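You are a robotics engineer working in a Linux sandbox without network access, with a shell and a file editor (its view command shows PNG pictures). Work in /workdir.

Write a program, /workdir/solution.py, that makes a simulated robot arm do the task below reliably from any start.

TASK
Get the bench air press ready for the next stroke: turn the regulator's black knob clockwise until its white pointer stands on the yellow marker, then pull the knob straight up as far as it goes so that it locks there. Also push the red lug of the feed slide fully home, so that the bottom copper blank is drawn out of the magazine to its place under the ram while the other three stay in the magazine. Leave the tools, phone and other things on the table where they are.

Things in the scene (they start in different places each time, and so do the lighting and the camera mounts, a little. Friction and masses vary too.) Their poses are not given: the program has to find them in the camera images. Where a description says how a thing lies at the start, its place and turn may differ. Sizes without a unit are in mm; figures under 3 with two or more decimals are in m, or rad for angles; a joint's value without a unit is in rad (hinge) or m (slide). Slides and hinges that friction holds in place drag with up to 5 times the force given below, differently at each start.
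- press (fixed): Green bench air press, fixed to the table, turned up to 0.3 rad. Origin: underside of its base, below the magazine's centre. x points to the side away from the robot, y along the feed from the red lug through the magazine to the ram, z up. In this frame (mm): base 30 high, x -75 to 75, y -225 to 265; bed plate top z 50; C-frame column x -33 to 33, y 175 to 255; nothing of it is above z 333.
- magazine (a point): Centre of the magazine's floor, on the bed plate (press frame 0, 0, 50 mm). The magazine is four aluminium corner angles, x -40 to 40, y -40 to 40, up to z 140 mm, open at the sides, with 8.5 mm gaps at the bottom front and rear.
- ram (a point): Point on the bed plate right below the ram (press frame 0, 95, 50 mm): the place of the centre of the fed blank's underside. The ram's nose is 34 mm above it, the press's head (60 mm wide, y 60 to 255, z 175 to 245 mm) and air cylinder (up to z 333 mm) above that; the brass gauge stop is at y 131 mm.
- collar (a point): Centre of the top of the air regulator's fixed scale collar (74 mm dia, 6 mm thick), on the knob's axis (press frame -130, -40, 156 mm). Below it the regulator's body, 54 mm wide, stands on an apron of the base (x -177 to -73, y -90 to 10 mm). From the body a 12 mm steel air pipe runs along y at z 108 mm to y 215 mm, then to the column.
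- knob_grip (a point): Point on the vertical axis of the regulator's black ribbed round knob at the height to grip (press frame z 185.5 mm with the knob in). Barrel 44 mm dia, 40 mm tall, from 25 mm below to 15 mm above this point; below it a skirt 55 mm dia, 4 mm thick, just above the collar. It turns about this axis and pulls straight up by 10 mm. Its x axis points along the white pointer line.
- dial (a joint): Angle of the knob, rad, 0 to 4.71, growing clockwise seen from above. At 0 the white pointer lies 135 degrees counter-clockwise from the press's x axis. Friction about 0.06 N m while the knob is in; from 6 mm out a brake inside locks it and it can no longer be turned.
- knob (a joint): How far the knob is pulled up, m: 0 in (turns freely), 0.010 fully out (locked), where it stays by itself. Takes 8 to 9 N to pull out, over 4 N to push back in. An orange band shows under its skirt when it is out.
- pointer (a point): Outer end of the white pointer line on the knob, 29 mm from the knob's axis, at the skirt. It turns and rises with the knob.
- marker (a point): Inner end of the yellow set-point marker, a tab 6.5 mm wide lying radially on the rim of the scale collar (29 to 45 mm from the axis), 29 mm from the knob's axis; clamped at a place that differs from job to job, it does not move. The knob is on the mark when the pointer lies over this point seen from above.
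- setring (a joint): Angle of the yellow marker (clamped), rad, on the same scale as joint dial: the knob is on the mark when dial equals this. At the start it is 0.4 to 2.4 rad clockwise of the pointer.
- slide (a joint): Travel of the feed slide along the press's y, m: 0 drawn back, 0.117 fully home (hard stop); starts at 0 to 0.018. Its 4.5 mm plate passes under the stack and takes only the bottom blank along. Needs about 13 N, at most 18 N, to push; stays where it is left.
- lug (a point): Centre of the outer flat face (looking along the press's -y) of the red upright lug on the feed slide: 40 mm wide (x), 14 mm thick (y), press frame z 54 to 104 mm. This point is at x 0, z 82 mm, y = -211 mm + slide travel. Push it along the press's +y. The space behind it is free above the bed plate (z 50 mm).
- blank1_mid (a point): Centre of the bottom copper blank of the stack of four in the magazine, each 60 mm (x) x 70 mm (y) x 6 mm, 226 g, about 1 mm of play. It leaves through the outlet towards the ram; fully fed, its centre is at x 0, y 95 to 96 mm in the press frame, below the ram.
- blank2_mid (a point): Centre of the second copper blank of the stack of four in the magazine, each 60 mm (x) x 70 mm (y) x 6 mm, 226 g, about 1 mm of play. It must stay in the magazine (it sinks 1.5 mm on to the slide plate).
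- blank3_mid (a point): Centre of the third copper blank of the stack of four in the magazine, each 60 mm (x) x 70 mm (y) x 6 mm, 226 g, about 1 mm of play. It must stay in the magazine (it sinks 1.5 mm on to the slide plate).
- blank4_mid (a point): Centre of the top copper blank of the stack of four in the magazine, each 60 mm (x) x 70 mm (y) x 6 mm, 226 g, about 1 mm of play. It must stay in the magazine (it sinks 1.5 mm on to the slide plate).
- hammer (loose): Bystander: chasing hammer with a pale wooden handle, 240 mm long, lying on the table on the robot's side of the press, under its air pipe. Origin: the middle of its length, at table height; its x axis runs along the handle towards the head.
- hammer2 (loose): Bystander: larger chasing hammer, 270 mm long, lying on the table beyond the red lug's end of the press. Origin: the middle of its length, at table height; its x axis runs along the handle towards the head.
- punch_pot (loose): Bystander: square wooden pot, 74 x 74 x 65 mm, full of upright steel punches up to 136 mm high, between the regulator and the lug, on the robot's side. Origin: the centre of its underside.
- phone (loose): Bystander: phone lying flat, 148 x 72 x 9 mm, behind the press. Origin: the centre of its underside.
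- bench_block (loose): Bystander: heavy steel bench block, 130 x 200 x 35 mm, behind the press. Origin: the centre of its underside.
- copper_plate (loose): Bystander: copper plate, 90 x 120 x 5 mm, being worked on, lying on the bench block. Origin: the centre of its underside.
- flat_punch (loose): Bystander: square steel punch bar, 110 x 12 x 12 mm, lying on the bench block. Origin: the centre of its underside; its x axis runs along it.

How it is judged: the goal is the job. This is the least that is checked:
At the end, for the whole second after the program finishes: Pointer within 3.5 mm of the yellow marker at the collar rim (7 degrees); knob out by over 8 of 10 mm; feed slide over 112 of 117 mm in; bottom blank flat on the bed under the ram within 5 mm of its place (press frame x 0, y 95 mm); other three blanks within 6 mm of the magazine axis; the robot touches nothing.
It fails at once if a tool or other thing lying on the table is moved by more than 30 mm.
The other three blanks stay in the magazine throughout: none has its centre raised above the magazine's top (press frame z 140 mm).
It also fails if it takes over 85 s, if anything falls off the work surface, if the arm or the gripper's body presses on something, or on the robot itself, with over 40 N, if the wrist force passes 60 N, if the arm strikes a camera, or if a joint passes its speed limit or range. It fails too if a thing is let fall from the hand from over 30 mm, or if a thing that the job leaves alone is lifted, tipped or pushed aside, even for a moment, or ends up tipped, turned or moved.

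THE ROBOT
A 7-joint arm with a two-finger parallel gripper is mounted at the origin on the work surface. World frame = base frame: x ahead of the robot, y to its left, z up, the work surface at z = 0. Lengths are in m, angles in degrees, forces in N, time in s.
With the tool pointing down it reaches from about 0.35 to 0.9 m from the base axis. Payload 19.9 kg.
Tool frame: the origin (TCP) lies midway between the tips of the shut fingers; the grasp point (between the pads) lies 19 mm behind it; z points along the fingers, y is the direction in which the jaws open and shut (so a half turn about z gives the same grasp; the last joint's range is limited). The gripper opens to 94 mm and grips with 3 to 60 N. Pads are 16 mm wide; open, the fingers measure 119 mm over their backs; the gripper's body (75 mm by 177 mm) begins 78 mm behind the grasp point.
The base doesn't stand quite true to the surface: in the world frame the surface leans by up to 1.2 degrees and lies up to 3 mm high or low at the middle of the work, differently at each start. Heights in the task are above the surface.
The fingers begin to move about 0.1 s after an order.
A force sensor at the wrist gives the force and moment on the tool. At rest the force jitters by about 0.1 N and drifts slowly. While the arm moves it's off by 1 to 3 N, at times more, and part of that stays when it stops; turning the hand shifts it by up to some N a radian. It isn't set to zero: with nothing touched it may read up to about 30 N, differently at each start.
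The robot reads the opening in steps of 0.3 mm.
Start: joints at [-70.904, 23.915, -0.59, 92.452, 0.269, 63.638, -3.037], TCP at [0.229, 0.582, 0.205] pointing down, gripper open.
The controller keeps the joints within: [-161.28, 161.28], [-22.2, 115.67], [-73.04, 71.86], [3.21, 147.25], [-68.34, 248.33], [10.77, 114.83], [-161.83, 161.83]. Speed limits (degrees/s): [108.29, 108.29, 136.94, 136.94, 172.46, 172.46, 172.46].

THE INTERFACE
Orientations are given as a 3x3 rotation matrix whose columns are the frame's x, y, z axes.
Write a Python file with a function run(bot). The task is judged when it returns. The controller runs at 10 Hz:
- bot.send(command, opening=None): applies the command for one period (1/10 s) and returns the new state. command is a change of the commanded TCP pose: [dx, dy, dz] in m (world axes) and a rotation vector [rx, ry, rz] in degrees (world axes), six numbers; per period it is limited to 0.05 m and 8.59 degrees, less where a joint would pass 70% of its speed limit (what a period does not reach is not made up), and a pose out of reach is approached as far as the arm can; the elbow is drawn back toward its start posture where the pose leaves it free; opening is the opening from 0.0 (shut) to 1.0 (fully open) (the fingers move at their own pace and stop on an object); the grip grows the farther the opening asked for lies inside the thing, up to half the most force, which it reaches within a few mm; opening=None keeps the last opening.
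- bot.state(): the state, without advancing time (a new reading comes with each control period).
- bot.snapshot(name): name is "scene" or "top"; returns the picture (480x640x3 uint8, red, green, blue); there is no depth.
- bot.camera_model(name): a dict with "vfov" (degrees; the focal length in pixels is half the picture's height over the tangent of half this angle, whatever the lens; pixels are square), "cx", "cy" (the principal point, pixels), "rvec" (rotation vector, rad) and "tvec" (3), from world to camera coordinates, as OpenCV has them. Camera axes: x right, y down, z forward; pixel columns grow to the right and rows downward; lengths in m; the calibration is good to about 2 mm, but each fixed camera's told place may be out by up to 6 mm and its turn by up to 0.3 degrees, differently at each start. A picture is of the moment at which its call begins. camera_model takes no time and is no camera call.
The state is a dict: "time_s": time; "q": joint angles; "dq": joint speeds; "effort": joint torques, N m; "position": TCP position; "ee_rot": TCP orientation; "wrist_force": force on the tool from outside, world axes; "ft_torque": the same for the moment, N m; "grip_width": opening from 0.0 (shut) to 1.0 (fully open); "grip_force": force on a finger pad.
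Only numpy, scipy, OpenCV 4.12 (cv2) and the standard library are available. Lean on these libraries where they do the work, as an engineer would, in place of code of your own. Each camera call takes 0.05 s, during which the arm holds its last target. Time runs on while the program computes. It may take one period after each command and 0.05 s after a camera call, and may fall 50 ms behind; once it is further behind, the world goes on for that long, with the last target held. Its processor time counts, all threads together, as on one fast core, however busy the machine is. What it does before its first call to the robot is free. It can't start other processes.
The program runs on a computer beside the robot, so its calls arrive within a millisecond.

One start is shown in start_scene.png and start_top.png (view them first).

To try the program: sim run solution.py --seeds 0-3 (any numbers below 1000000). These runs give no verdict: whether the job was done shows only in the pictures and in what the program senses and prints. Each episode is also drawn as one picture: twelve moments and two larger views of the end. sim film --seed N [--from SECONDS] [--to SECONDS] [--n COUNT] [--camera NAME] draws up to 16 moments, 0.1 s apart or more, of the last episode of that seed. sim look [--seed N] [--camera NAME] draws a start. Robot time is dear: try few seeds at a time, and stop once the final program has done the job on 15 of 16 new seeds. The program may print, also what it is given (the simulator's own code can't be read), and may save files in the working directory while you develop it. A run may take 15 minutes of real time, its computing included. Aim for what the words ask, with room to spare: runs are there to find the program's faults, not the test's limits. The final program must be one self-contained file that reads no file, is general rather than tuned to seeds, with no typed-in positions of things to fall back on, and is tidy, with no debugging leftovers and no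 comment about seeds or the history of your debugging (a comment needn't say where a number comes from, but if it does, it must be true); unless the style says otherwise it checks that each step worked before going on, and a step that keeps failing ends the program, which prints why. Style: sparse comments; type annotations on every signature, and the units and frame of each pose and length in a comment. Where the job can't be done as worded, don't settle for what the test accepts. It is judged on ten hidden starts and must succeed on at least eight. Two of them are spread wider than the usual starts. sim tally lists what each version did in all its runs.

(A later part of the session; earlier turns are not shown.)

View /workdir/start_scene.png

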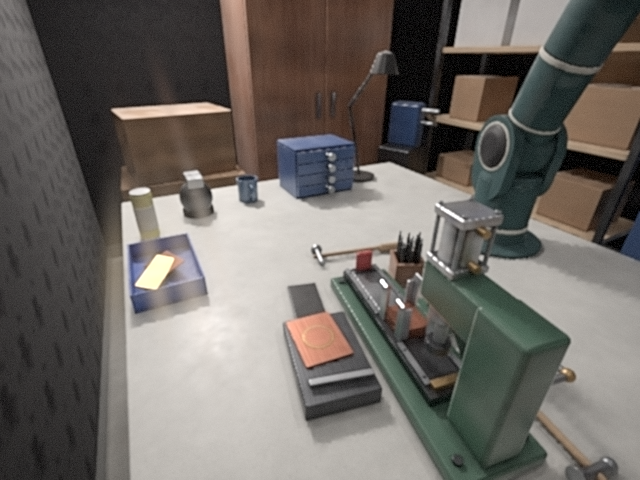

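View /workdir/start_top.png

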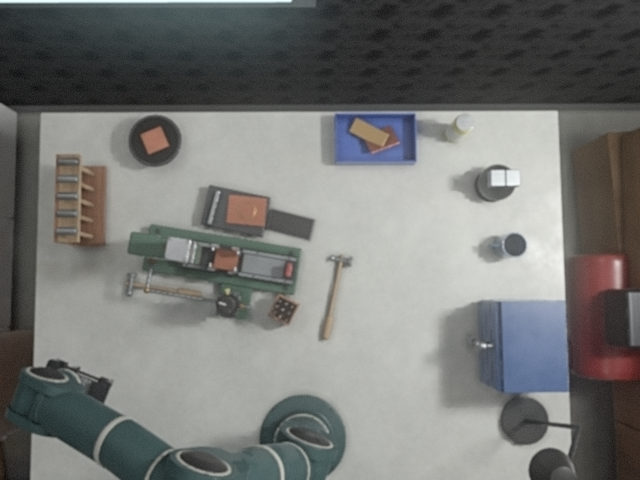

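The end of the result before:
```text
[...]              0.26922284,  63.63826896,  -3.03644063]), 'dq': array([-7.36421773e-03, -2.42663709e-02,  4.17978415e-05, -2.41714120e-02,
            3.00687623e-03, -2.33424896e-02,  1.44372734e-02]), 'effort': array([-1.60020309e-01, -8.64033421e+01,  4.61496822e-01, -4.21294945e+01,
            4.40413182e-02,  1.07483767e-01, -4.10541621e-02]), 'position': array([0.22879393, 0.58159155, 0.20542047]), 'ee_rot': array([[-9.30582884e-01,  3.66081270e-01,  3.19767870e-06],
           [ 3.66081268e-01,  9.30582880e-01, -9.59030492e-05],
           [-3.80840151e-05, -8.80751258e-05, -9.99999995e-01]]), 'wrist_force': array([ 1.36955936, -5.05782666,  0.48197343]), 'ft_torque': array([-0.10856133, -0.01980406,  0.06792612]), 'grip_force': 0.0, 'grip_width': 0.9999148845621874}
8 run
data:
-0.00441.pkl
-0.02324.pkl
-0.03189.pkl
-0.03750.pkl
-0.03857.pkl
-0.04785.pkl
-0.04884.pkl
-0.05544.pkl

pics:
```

```bash
cd /workdir; i=0; for k in 3857 4785 0441 4884 2324 3750 5544 3189; do mv data/-0.0$k.pkl data/s$i.pkl; i=$((i+1)); done
cat > v.py <<'E'
import pickle,cv2,numpy as np
D=[pickle.load(open(f'data/s{i}.pkl','rb')) for i in range(8)]
def av(d,n): return np.mean(d[n]['im'],0)
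def grid(L,c): return np.vstack([np.hstack(L[i:i+c]) for i in range(0,len(L),c)])
def sv(n,a): cv2.imwrite(n,np.clip(a,0,255).astype(np.uint8)[...,::-1])
if __name__=='__main__':
  sv('a.png',grid([cv2.resize(av(d,'top')[150:380,80:400],None,fx=2.5,fy=2.5,interpolation=cv2.INTER_CUBIC) for d in D],2))
  sv('b.png',grid([cv2.resize(av(d,'scene')[150:,240:],None,fx=1.6,fy=1.6,interpolation=cv2.INTER_CUBIC) for d in D+D[:1]],3))
  for d in D:
    print(np.std(d['top']['im'],0).mean())
    for n in('top','scene'):
      R=cv2.Rodrigues(d[n]['m']['rvec'])[0];print(n,-R.T@d[n]['m']['tvec'])
E
python3 v.py
```

View /workdir/a.png

View /workdir/b.png

```text
1.8686534316336034
top [ 0.45118068 -0.05409065  1.88745527]
scene [0.96405341 0.5677631  0.53357569]
1.8473573044999976
top [ 0.48081636 -0.01035746  1.86907647]
scene [0.95665665 0.59498668 0.51836239]
1.9065875080053183
top [ 0.44111422 -0.06697703  1.86648055]
scene [0.93454276 0.5926416  0.52809842]
1.8706578204541757
top [ 0.43891099 -0.05550966  1.89539832]
scene [0.94301044 0.59668374 0.5275183 ]
1.7757195197913394
top [ 0.48880908 -0.03490188  1.8951814 ]
scene [0.98291902 0.59215434 0.51035107]
1.814785329165247
top [ 0.45442805 -0.06596686  1.8970588 ]
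scene [0.97623424 0.58582241 0.53054531]
1.8854932445210635
top [ 0.47213235 -0.03494798  1.86955777]
scene [0.97347694 0.59978395 0.52882357]
1.6897506833435123
top [ 0.41717892 -0.06364663  1.87459168]
scene [0.93426886 0.57187881 0.51380972]
```

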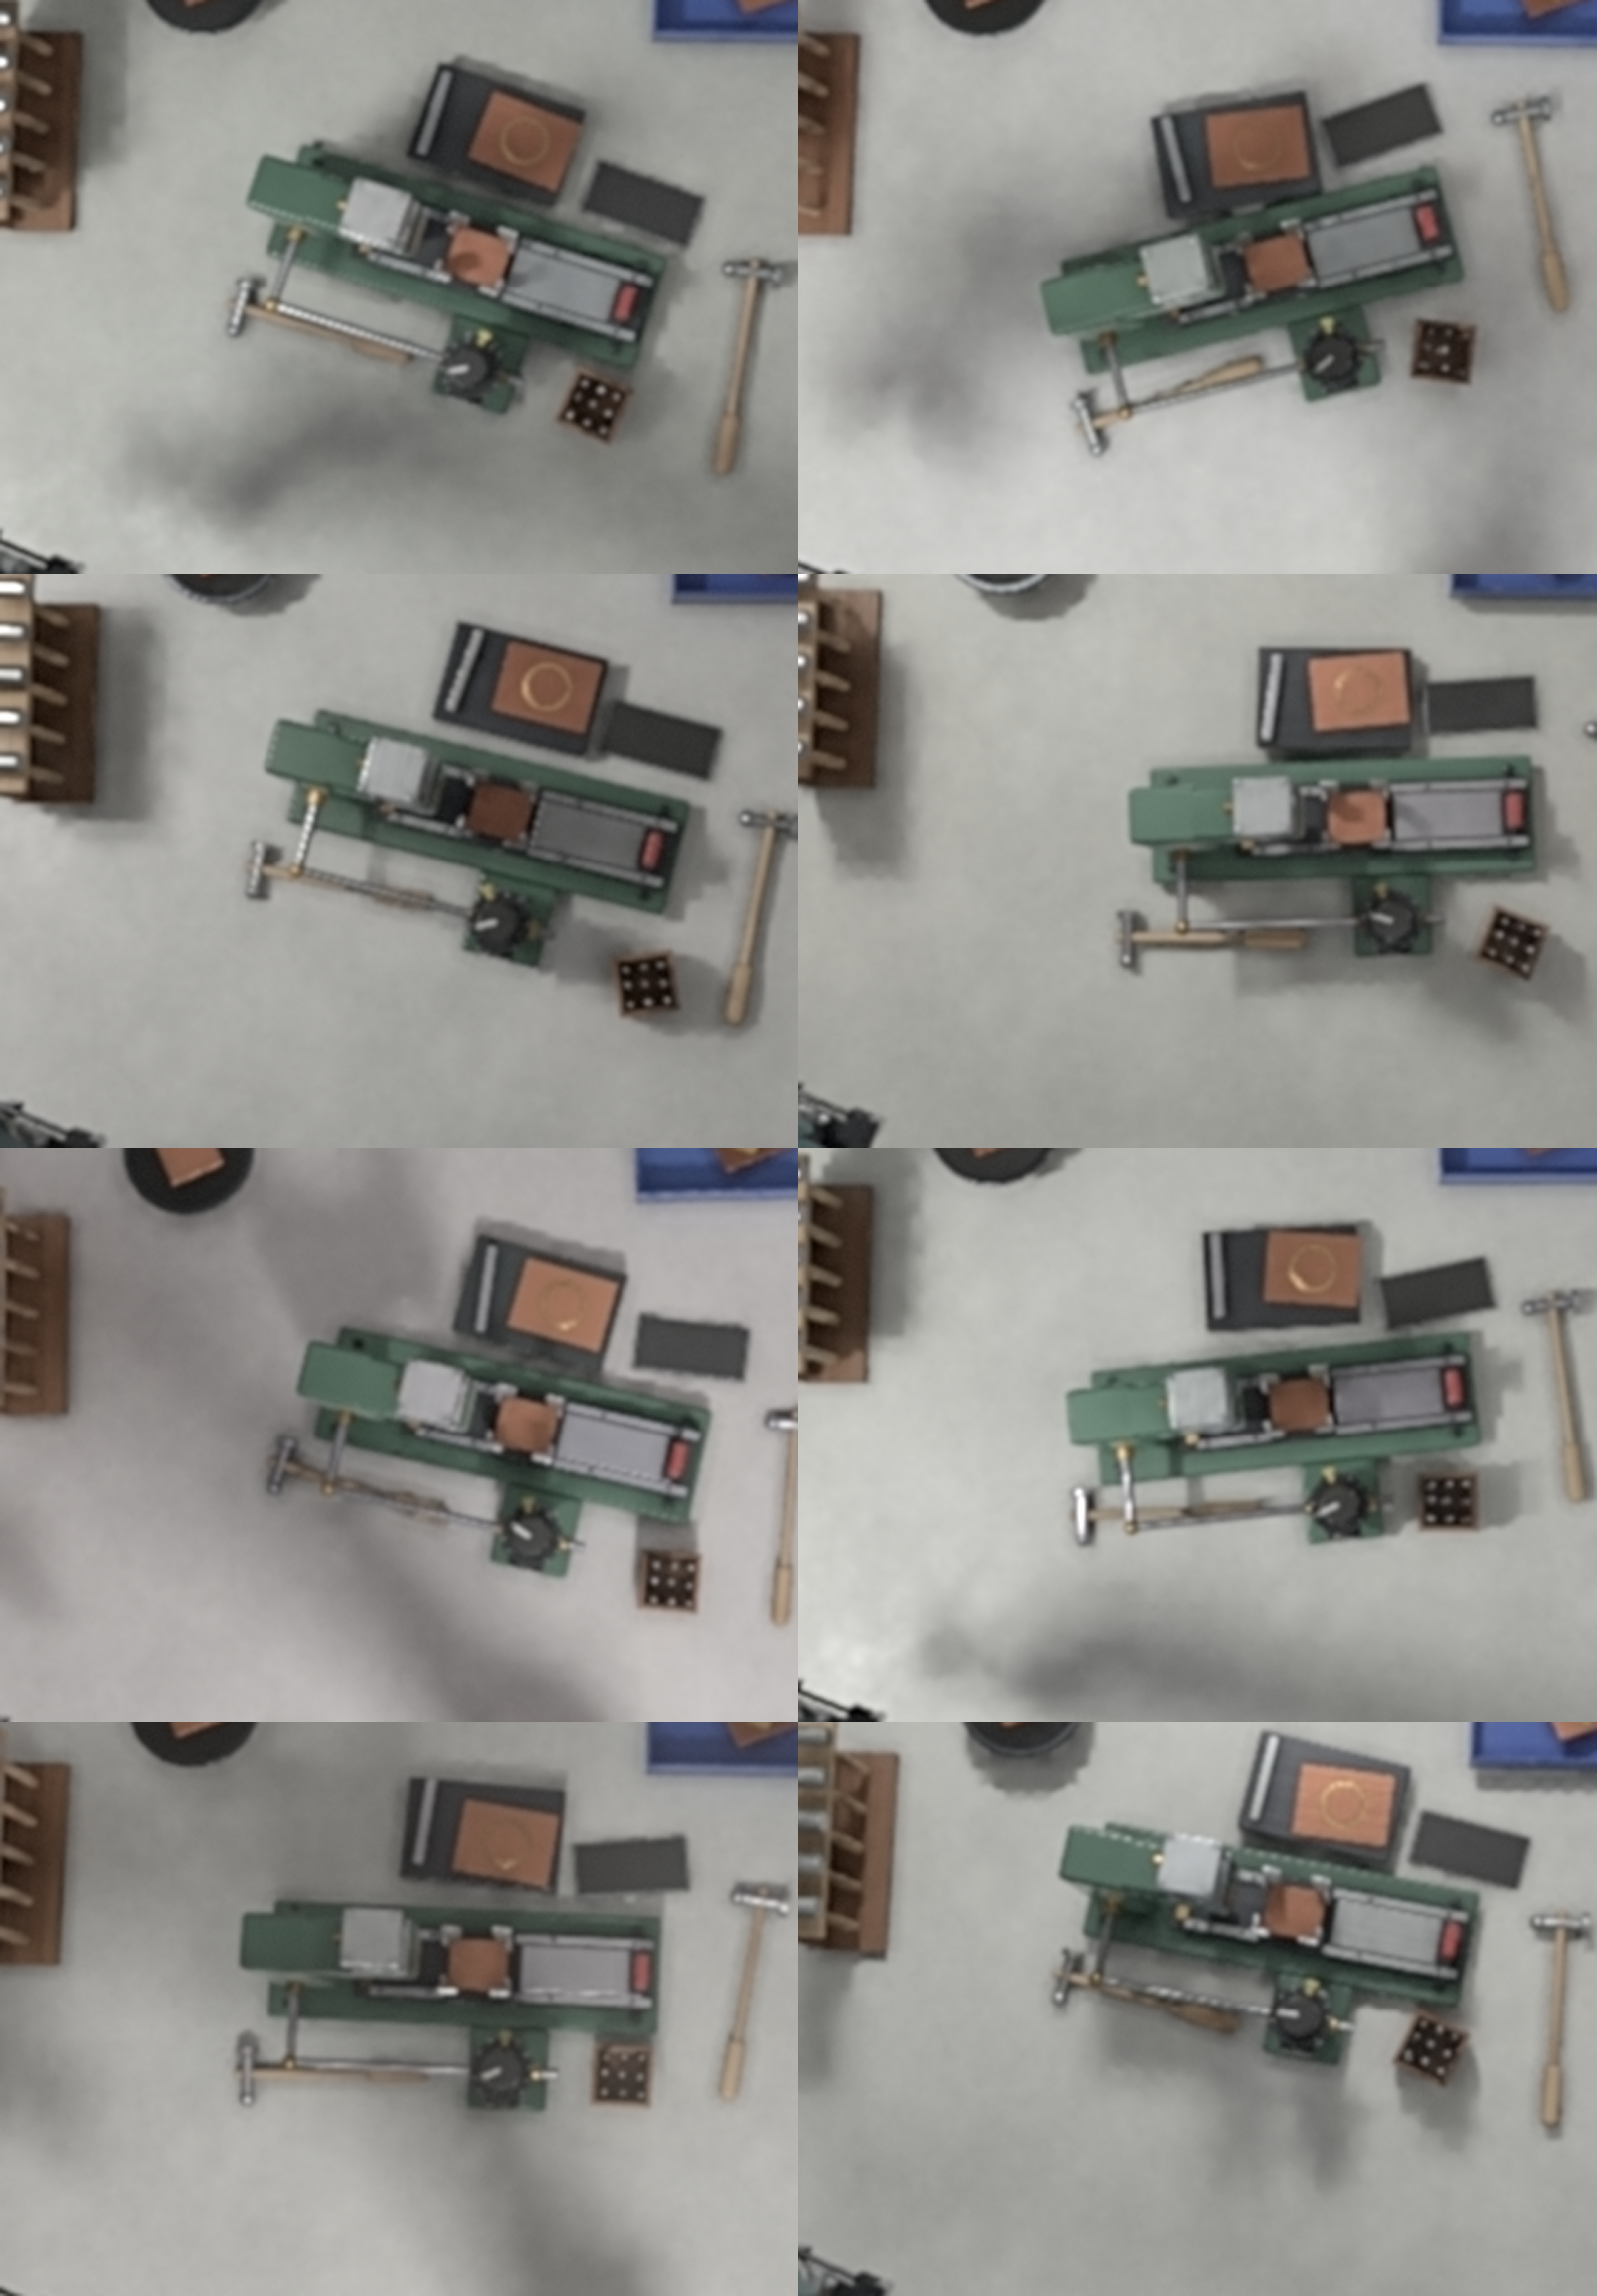

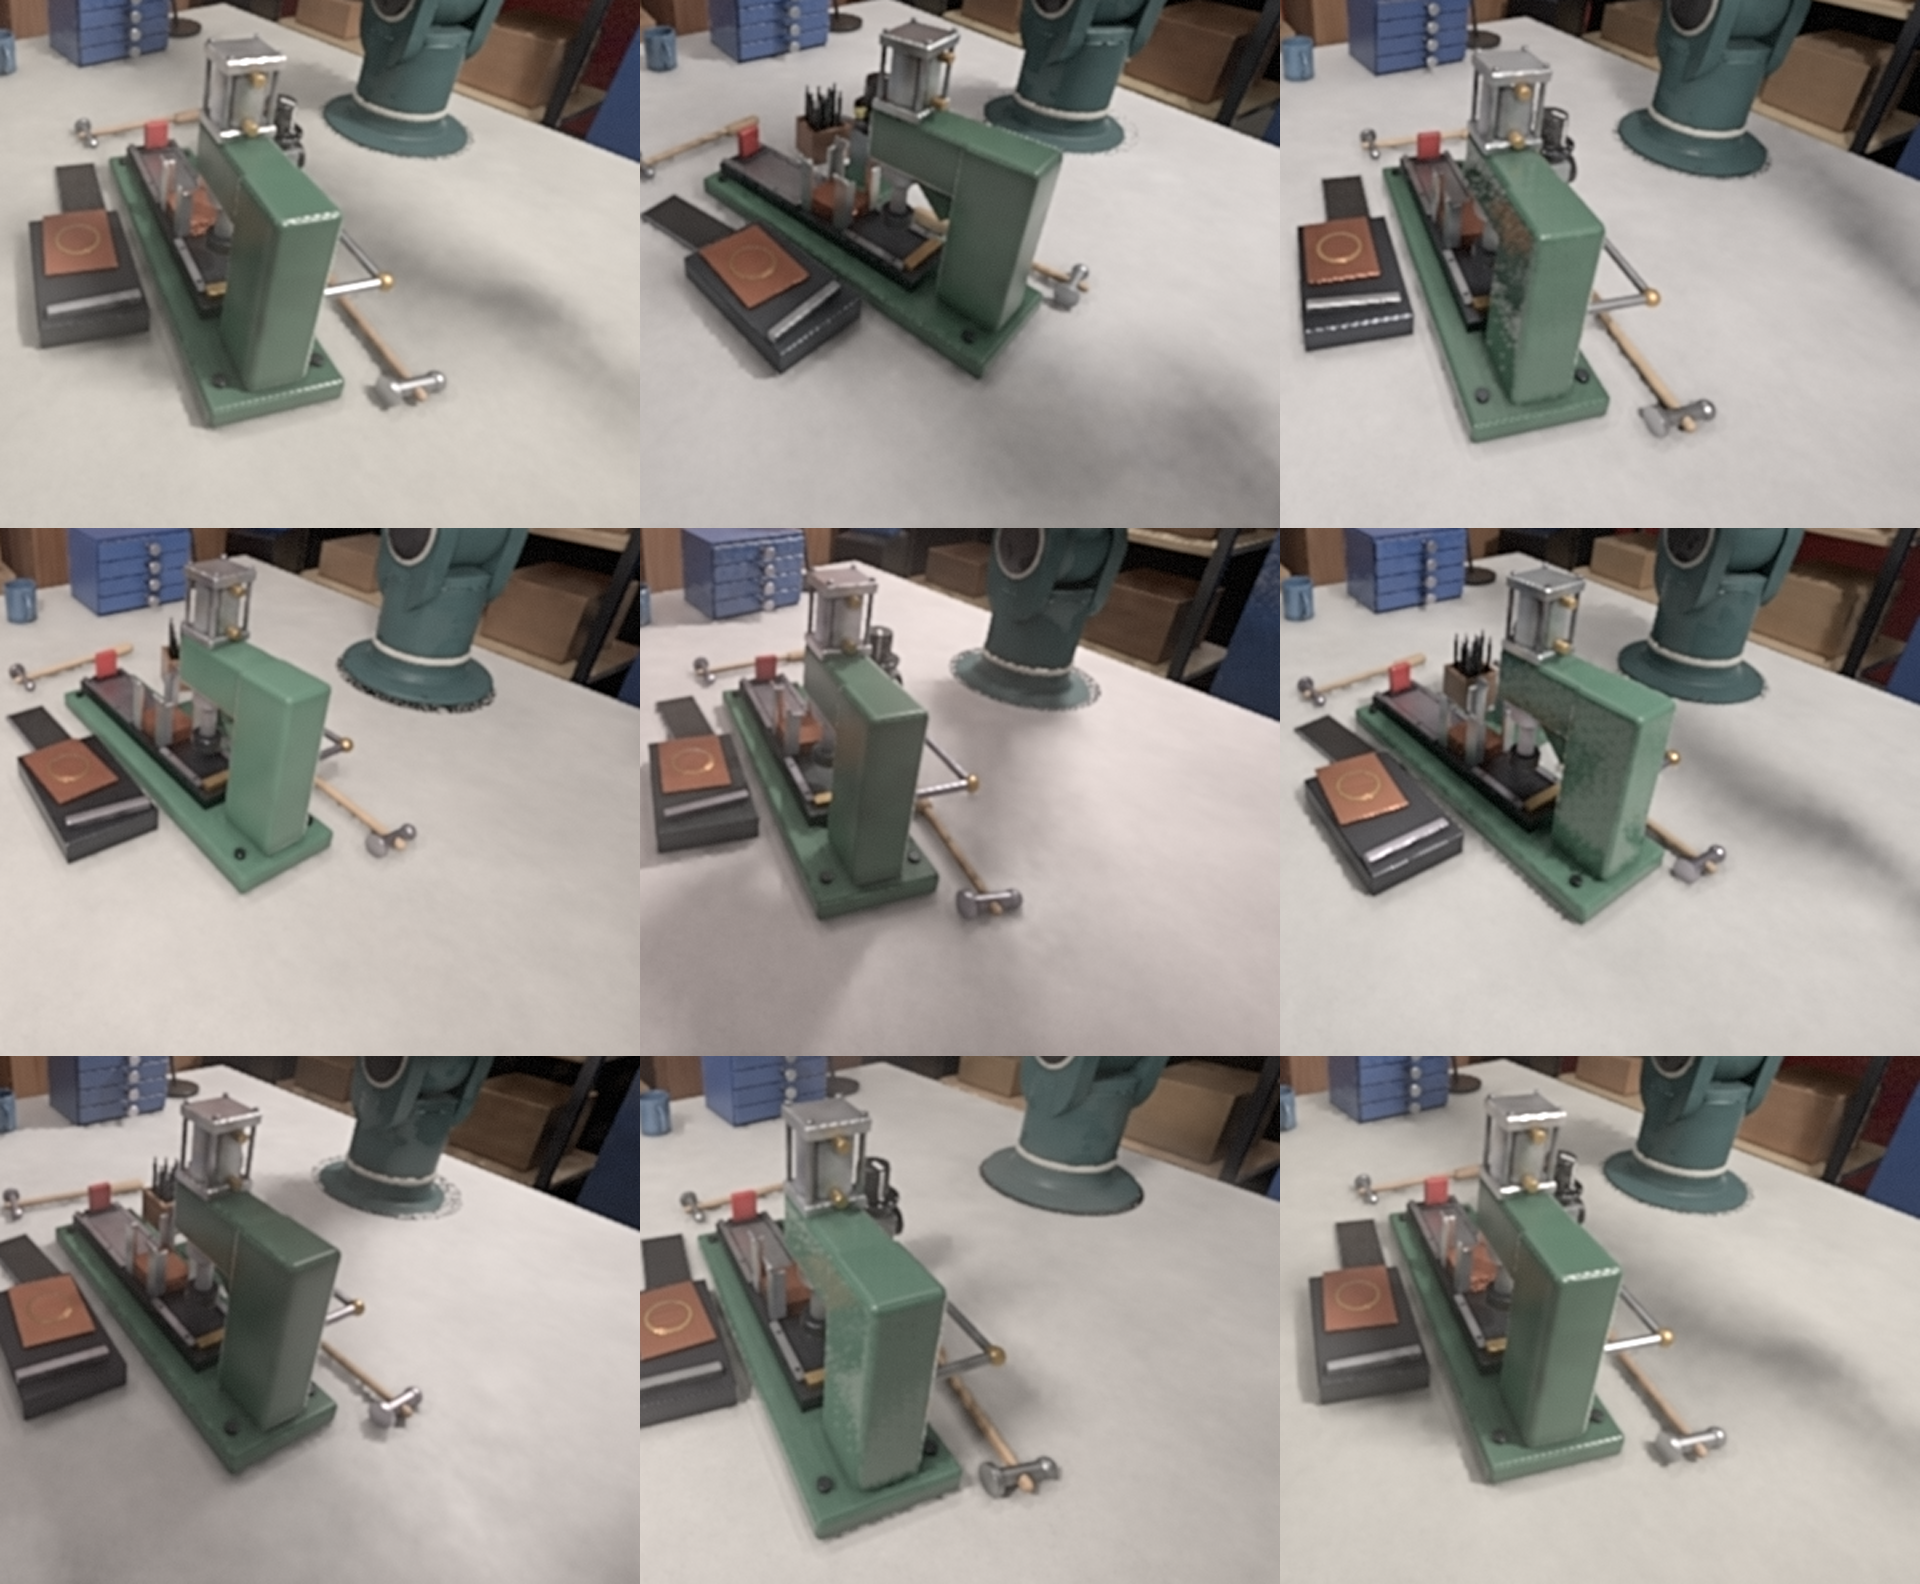

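```bash
cd /workdir; cat > v2.py <<'E'
from v import *
C=[(470,365),(1330-800,358),(497,922-575),(1390-800,920-575),(530,1535-1150),(1338-800,1505-1150),(500,2072-1725),(1298-800,2018-1725)]
L=[];G=[]
for d,(u,v) in zip(D,C):
  u=int(80+u/2.5);v=int(150+v/2.5);a=av(d,'top')
  c=a[v-22:v+22,u-22:u+22]*1.4
  L+=[cv2.resize(c,None,fx=10,fy=10,interpolation=cv2.INTER_NEAREST),cv2.resize(c,None,fx=10,fy=10,interpolation=cv2.INTER_CUBIC)]
  r,g,b=a.transpose(2,0,1)
  G.append(np.dstack([(g-np.maximum(r,b))/(g+10)*900]*3))
sv('a.png',grid(L,4));sv('b.png',grid(G[:6],3))
E
python3 v2.py; sim look --seed 1
```

View /workdir/a.png

View /workdir/b.png

```text
picture: /workdir/pics/look_1.png
```

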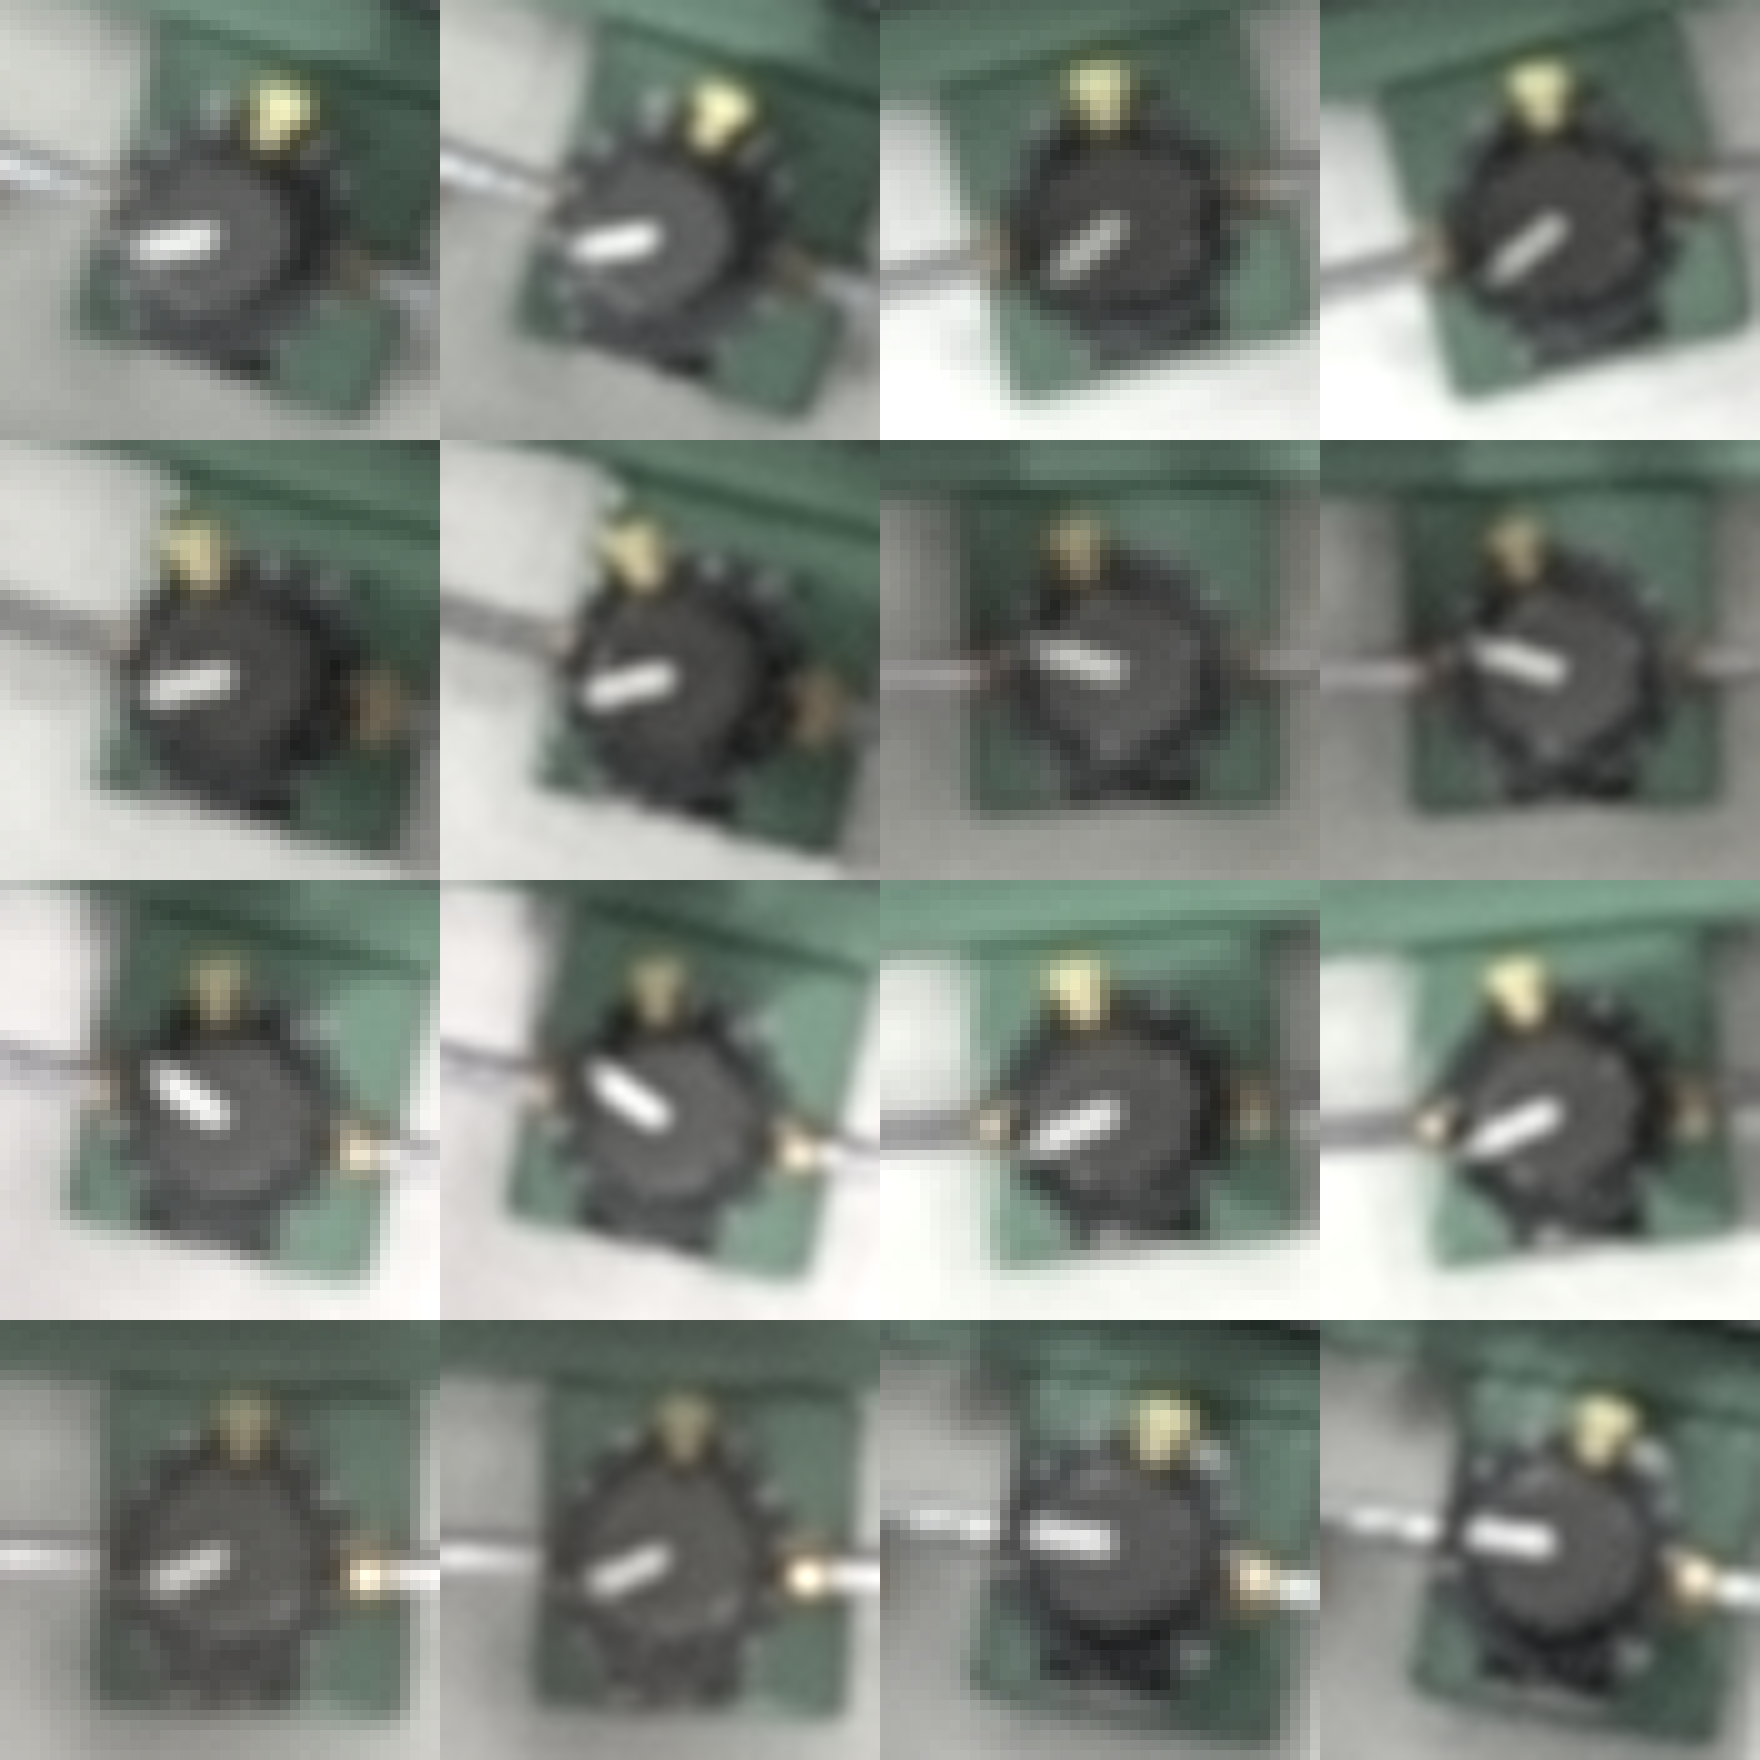

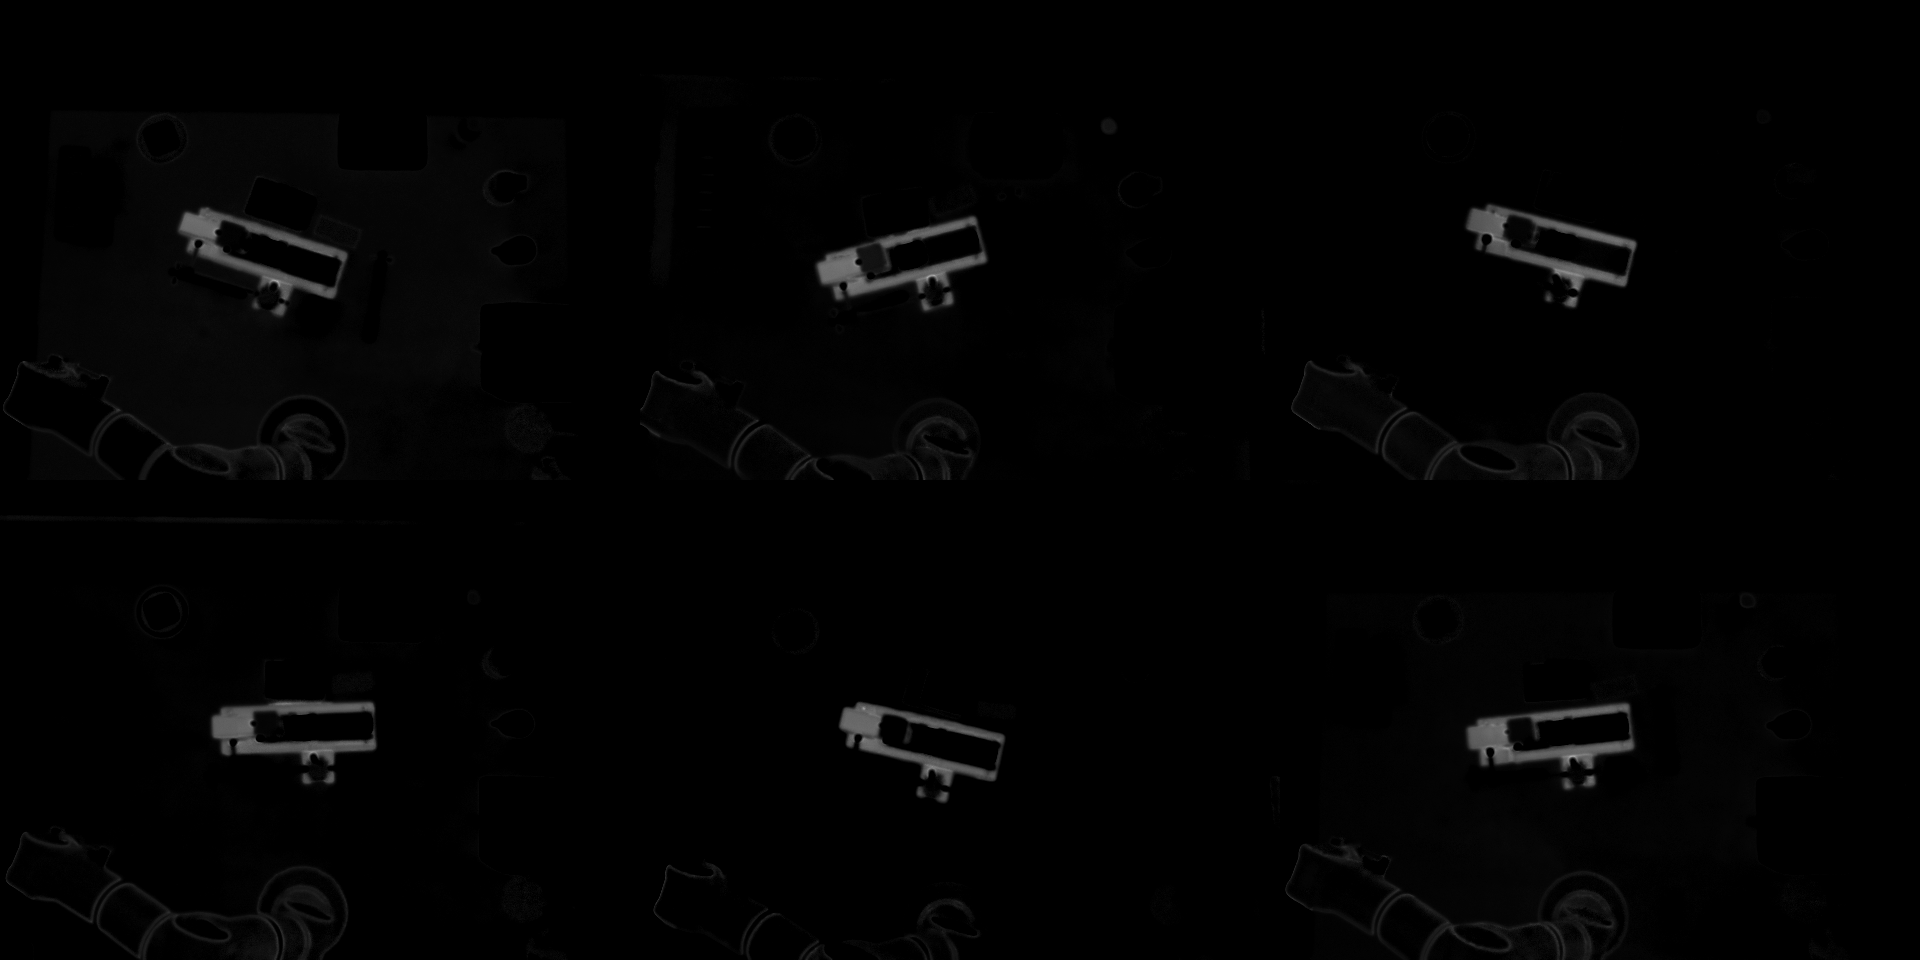

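```bash
cd /workdir; cat > vis.py <<'E'
from __future__ import annotations

from dataclasses import dataclass
from itertools import product
from typing import Any

import cv2
import numpy as np
from scipy import ndimage, optimize
from scipy.spatial.transform import Rotation
from scipy.special import ndtr

Array = np.ndarray

# Press geometry: m, press frame. Boxes are (x range, y range, z range).
GREEN_BOXES = (
    ((-0.075, 0.075), (-0.225, 0.265), (0.0, 0.030)),
    ((-0.177, -0.073), (-0.090, 0.010), (0.0, 0.020)),
    ((-0.033, 0.033), (0.175, 0.255), (0.030, 0.245)),
)
KNOB_TOP = np.array([-0.130, -0.040, 0.2005])


class StepFailed(Exception):
    """A step of the job could not be done; the message says why."""


def heading(angle: float) -> Array:
    """Level unit vector `angle` rad counter-clockwise from x."""
    return np.array([np.cos(angle), np.sin(angle), 0.0])


def wrap(angle: float) -> float:
    return (angle + np.pi) % (2 * np.pi) - np.pi


@dataclass
class Press:
    origin: Array  # m, world
    yaw: float  # rad about world z

    def to_world(self, points: Array) -> Array:
        """Points in m, press frame -> m, world."""
        return points @ Rotation.from_euler("z", self.yaw).as_matrix().T + self.origin


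class Camera:
    def __init__(self, bot: Any, name: str) -> None:
        model = bot.camera_model(name)
        self.bot, self.name = bot, name
        self.focal = 240 / np.tan(np.radians(model["vfov"]) / 2)  # px
        self.centre = np.array([model["cx"], model["cy"]])  # px
        self.rot = Rotation.from_rotvec(np.array(model["rvec"])).as_matrix()  # world -> camera
        self.shift = np.array(model["tvec"])  # m, camera frame

    def picture(self, frames: int = 6) -> Array:
        return np.mean([self.bot.snapshot(self.name) for _ in range(frames)], axis=0, dtype=np.float32)

    def project(self, points: Array) -> Array:
        """Points in m, world -> pixels (column, row)."""
        local = points @ self.rot.T + self.shift
        return self.focal * local[..., :2] / local[..., 2:] + self.centre

    def on_plane(self, pixels: Array, height: float) -> Array:
        """Pixels (column, row) -> m, world, on the plane z = height (m, world)."""
        rays = np.insert((pixels - self.centre) / self.focal, 2, 1.0, axis=-1) @ self.rot
        eye = -self.shift @ self.rot
        return eye + rays * (height - eye[2]) / rays[..., 2:]


def largest_blob(mask: Array) -> Array:
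    labels, count = ndimage.label(mask)
    return labels == 1 + np.argmax(np.bincount(labels.ravel())[1:]) if count else mask


def pixels_of(mask: Array) -> Array:
    return np.argwhere(mask)[:, ::-1].astype(float)


def find_press(camera: Camera, image: Array) -> Press:
    """Fit the outline of the green castings to the top picture."""
    red, green, blue = np.moveaxis(image, 2, 0)
    greenness = (green - np.maximum(red, blue)) / (green + 10)
    core = largest_blob(cv2.blur(greenness, (3, 3)) > 0.08)
    if core.sum() < 1000:
        raise StepFailed("the green press is not in the top picture")
    near = cv2.dilate(core.astype(np.uint8), np.ones((31, 31), np.uint8)) > 0
    paint, table = np.median(greenness[core]), np.median(greenness[near & ~core])
    score = np.clip((greenness - table) / (paint - table), 0, 1)

    spots = camera.on_plane(pixels_of(core), 0.030)[:, :2]
    long_axis = np.linalg.eigh(np.cov(spots.T))[1][:, 1]
    start = np.array([*spots.mean(axis=0), np.arctan(-long_axis[0] / long_axis[1])])
    start[:2] -= 0.06 * heading(start[2] + np.pi / 2)[:2]

    # Clear stretches of the base's outline: ends (m, press frame) and outward normal.
    edges = (((0.075, -0.215), (0.075, 0.04), (1, 0)), ((-0.075, -0.215), (-0.075, -0.10), (-1, 0)),
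             ((-0.075, 0.03), (-0.075, 0.19), (-1, 0)), ((-0.07, -0.225), (0.07, -0.225), (0, -1)),
             ((-0.17, -0.09), (-0.085, -0.09), (0, -1)), ((-0.17, 0.01), (-0.085, 0.01), (0, 1)),
             ((-0.177, -0.085), (-0.177, 0.005), (-1, 0)))
    rim = np.vstack([np.linspace((*a, 0.025), (*b, 0.025), 30) for a, b, _ in edges])
    outward = np.repeat([(*normal, 0.0) for _, _, normal in edges], 30, axis=0)

    def cost(pose: Array, blurred: Array, reach: float) -> float:
        press = Press(np.array([pose[0], pose[1], 0.0]), pose[2])
        inside, outside = (sample(blurred, camera.project(press.to_world(rim + side * outward)))
                           for side in (-reach, reach))
        return float(np.mean(outside - inside))

    pose = start
    for blur, reach, span in ((4.0, 0.014, 0.02), (1.0, 0.005, 0.004)):  # px, m, m
        simplex = pose + np.vstack([np.zeros(3), np.diag([span, span, 3 * span])])
        fit = optimize.minimize(cost, pose, (cv2.GaussianBlur(score, (0, 0), blur), reach), "Nelder-Mead",
                                options={"initial_simplex": simplex, "xatol": 1e-4})
        pose = fit.x
    print(np.round(pose - start, 3), fit.fun)
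    return Press(np.array([pose[0], pose[1], 0.0]), pose[2])


def sample(plane: Array, pixels: Array) -> Array:
    return ndimage.map_coordinates(plane, [pixels[..., 1], pixels[..., 0]], order=1, mode="nearest")
E
cat > v3.py <<'E'
from v import *
from vis import *
class B:
  def __init__(s,d): s.d=d
  def camera_model(s,n): return s.d[n]['m']
def rect(cam,im,P,c,h,n):
  g=np.linspace(h,-h,n);X,Y=np.meshgrid(g,g,indexing='ij')
  uv=cam.project(P.to_world(np.dstack([X,Y,0*X])+c)).astype(np.float32)
  return cv2.remap(im,uv[...,0],uv[...,1],cv2.INTER_CUBIC)
if __name__=='__main__':
  L=[];M=[]
  for d in D:
    cam=Camera(B(d),'top');im=av(d,'top').astype(np.float32);P=find_press(cam,im);print(P)
    for z,l in((0,L),(-.0445,M)):
      r=rect(cam,im,P,KNOB_TOP+[0,0,z],.06,400)*1.5
      l.append(r)
  L.append(np.mean(L,0));M.append(np.mean(M,0))
  for r in L: cv2.circle(r,(200,200),73,(255,0,0));cv2.circle(r,(200,200),2,(255,0,0))
  for r in M: cv2.circle(r,(200,200),123,(255,0,0));cv2.circle(r,(200,200),150,(255,0,0))
  sv('a.png',grid(L+M+M[:2],5))
E
python3 v3.py
```

View /workdir/a.png

View /workdir/pics/look_1.png

```text
[ 0.006 -0.015  0.057] -0.4043124318122864
Press(origin=array([0.57869892, 0.10251076, 0.        ]), yaw=np.float64(-0.30193263007898485))
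[0.037 0.023 0.232] -0.2371543049812317
Press(origin=array([0.56251217, 0.15244291, 0.        ]), yaw=np.float64(0.26198955756314607))
[0.048 0.005 0.208] -0.24003548920154572
Press(origin=array([0.6094968 , 0.14717336, 0.        ]), yaw=np.float64(-0.24974491886295686))
[ 0.007 -0.005  0.061] -0.4401024281978607
Press(origin=array([ 0.57650514, -0.00568092,  0.        ]), yaw=np.float64(0.03987469897991313))
[ 0.007 -0.027  0.068] -0.4377408027648926
Press(origin=array([0.5749478 , 0.03659382, 0.        ]), yaw=np.float64(-0.2616683528931606))
[0.038 0.036 0.215] -0.2476733922958374
Press(origin=array([0.56946005, 0.1385738 , 0.        ]), yaw=np.float64(0.09228428931788299))
[-0.053  0.036  0.057] -0.10450206696987152
Press(origin=array([0.49649401, 0.09562467, 0.        ]), yaw=np.float64(-0.023460378957477115))
[0.04  0.005 0.193] -0.172646626830101
Press(origin=array([0.67654669, 0.16579293, 0.        ]), yaw=np.float64(-0.16909484744116793))
```

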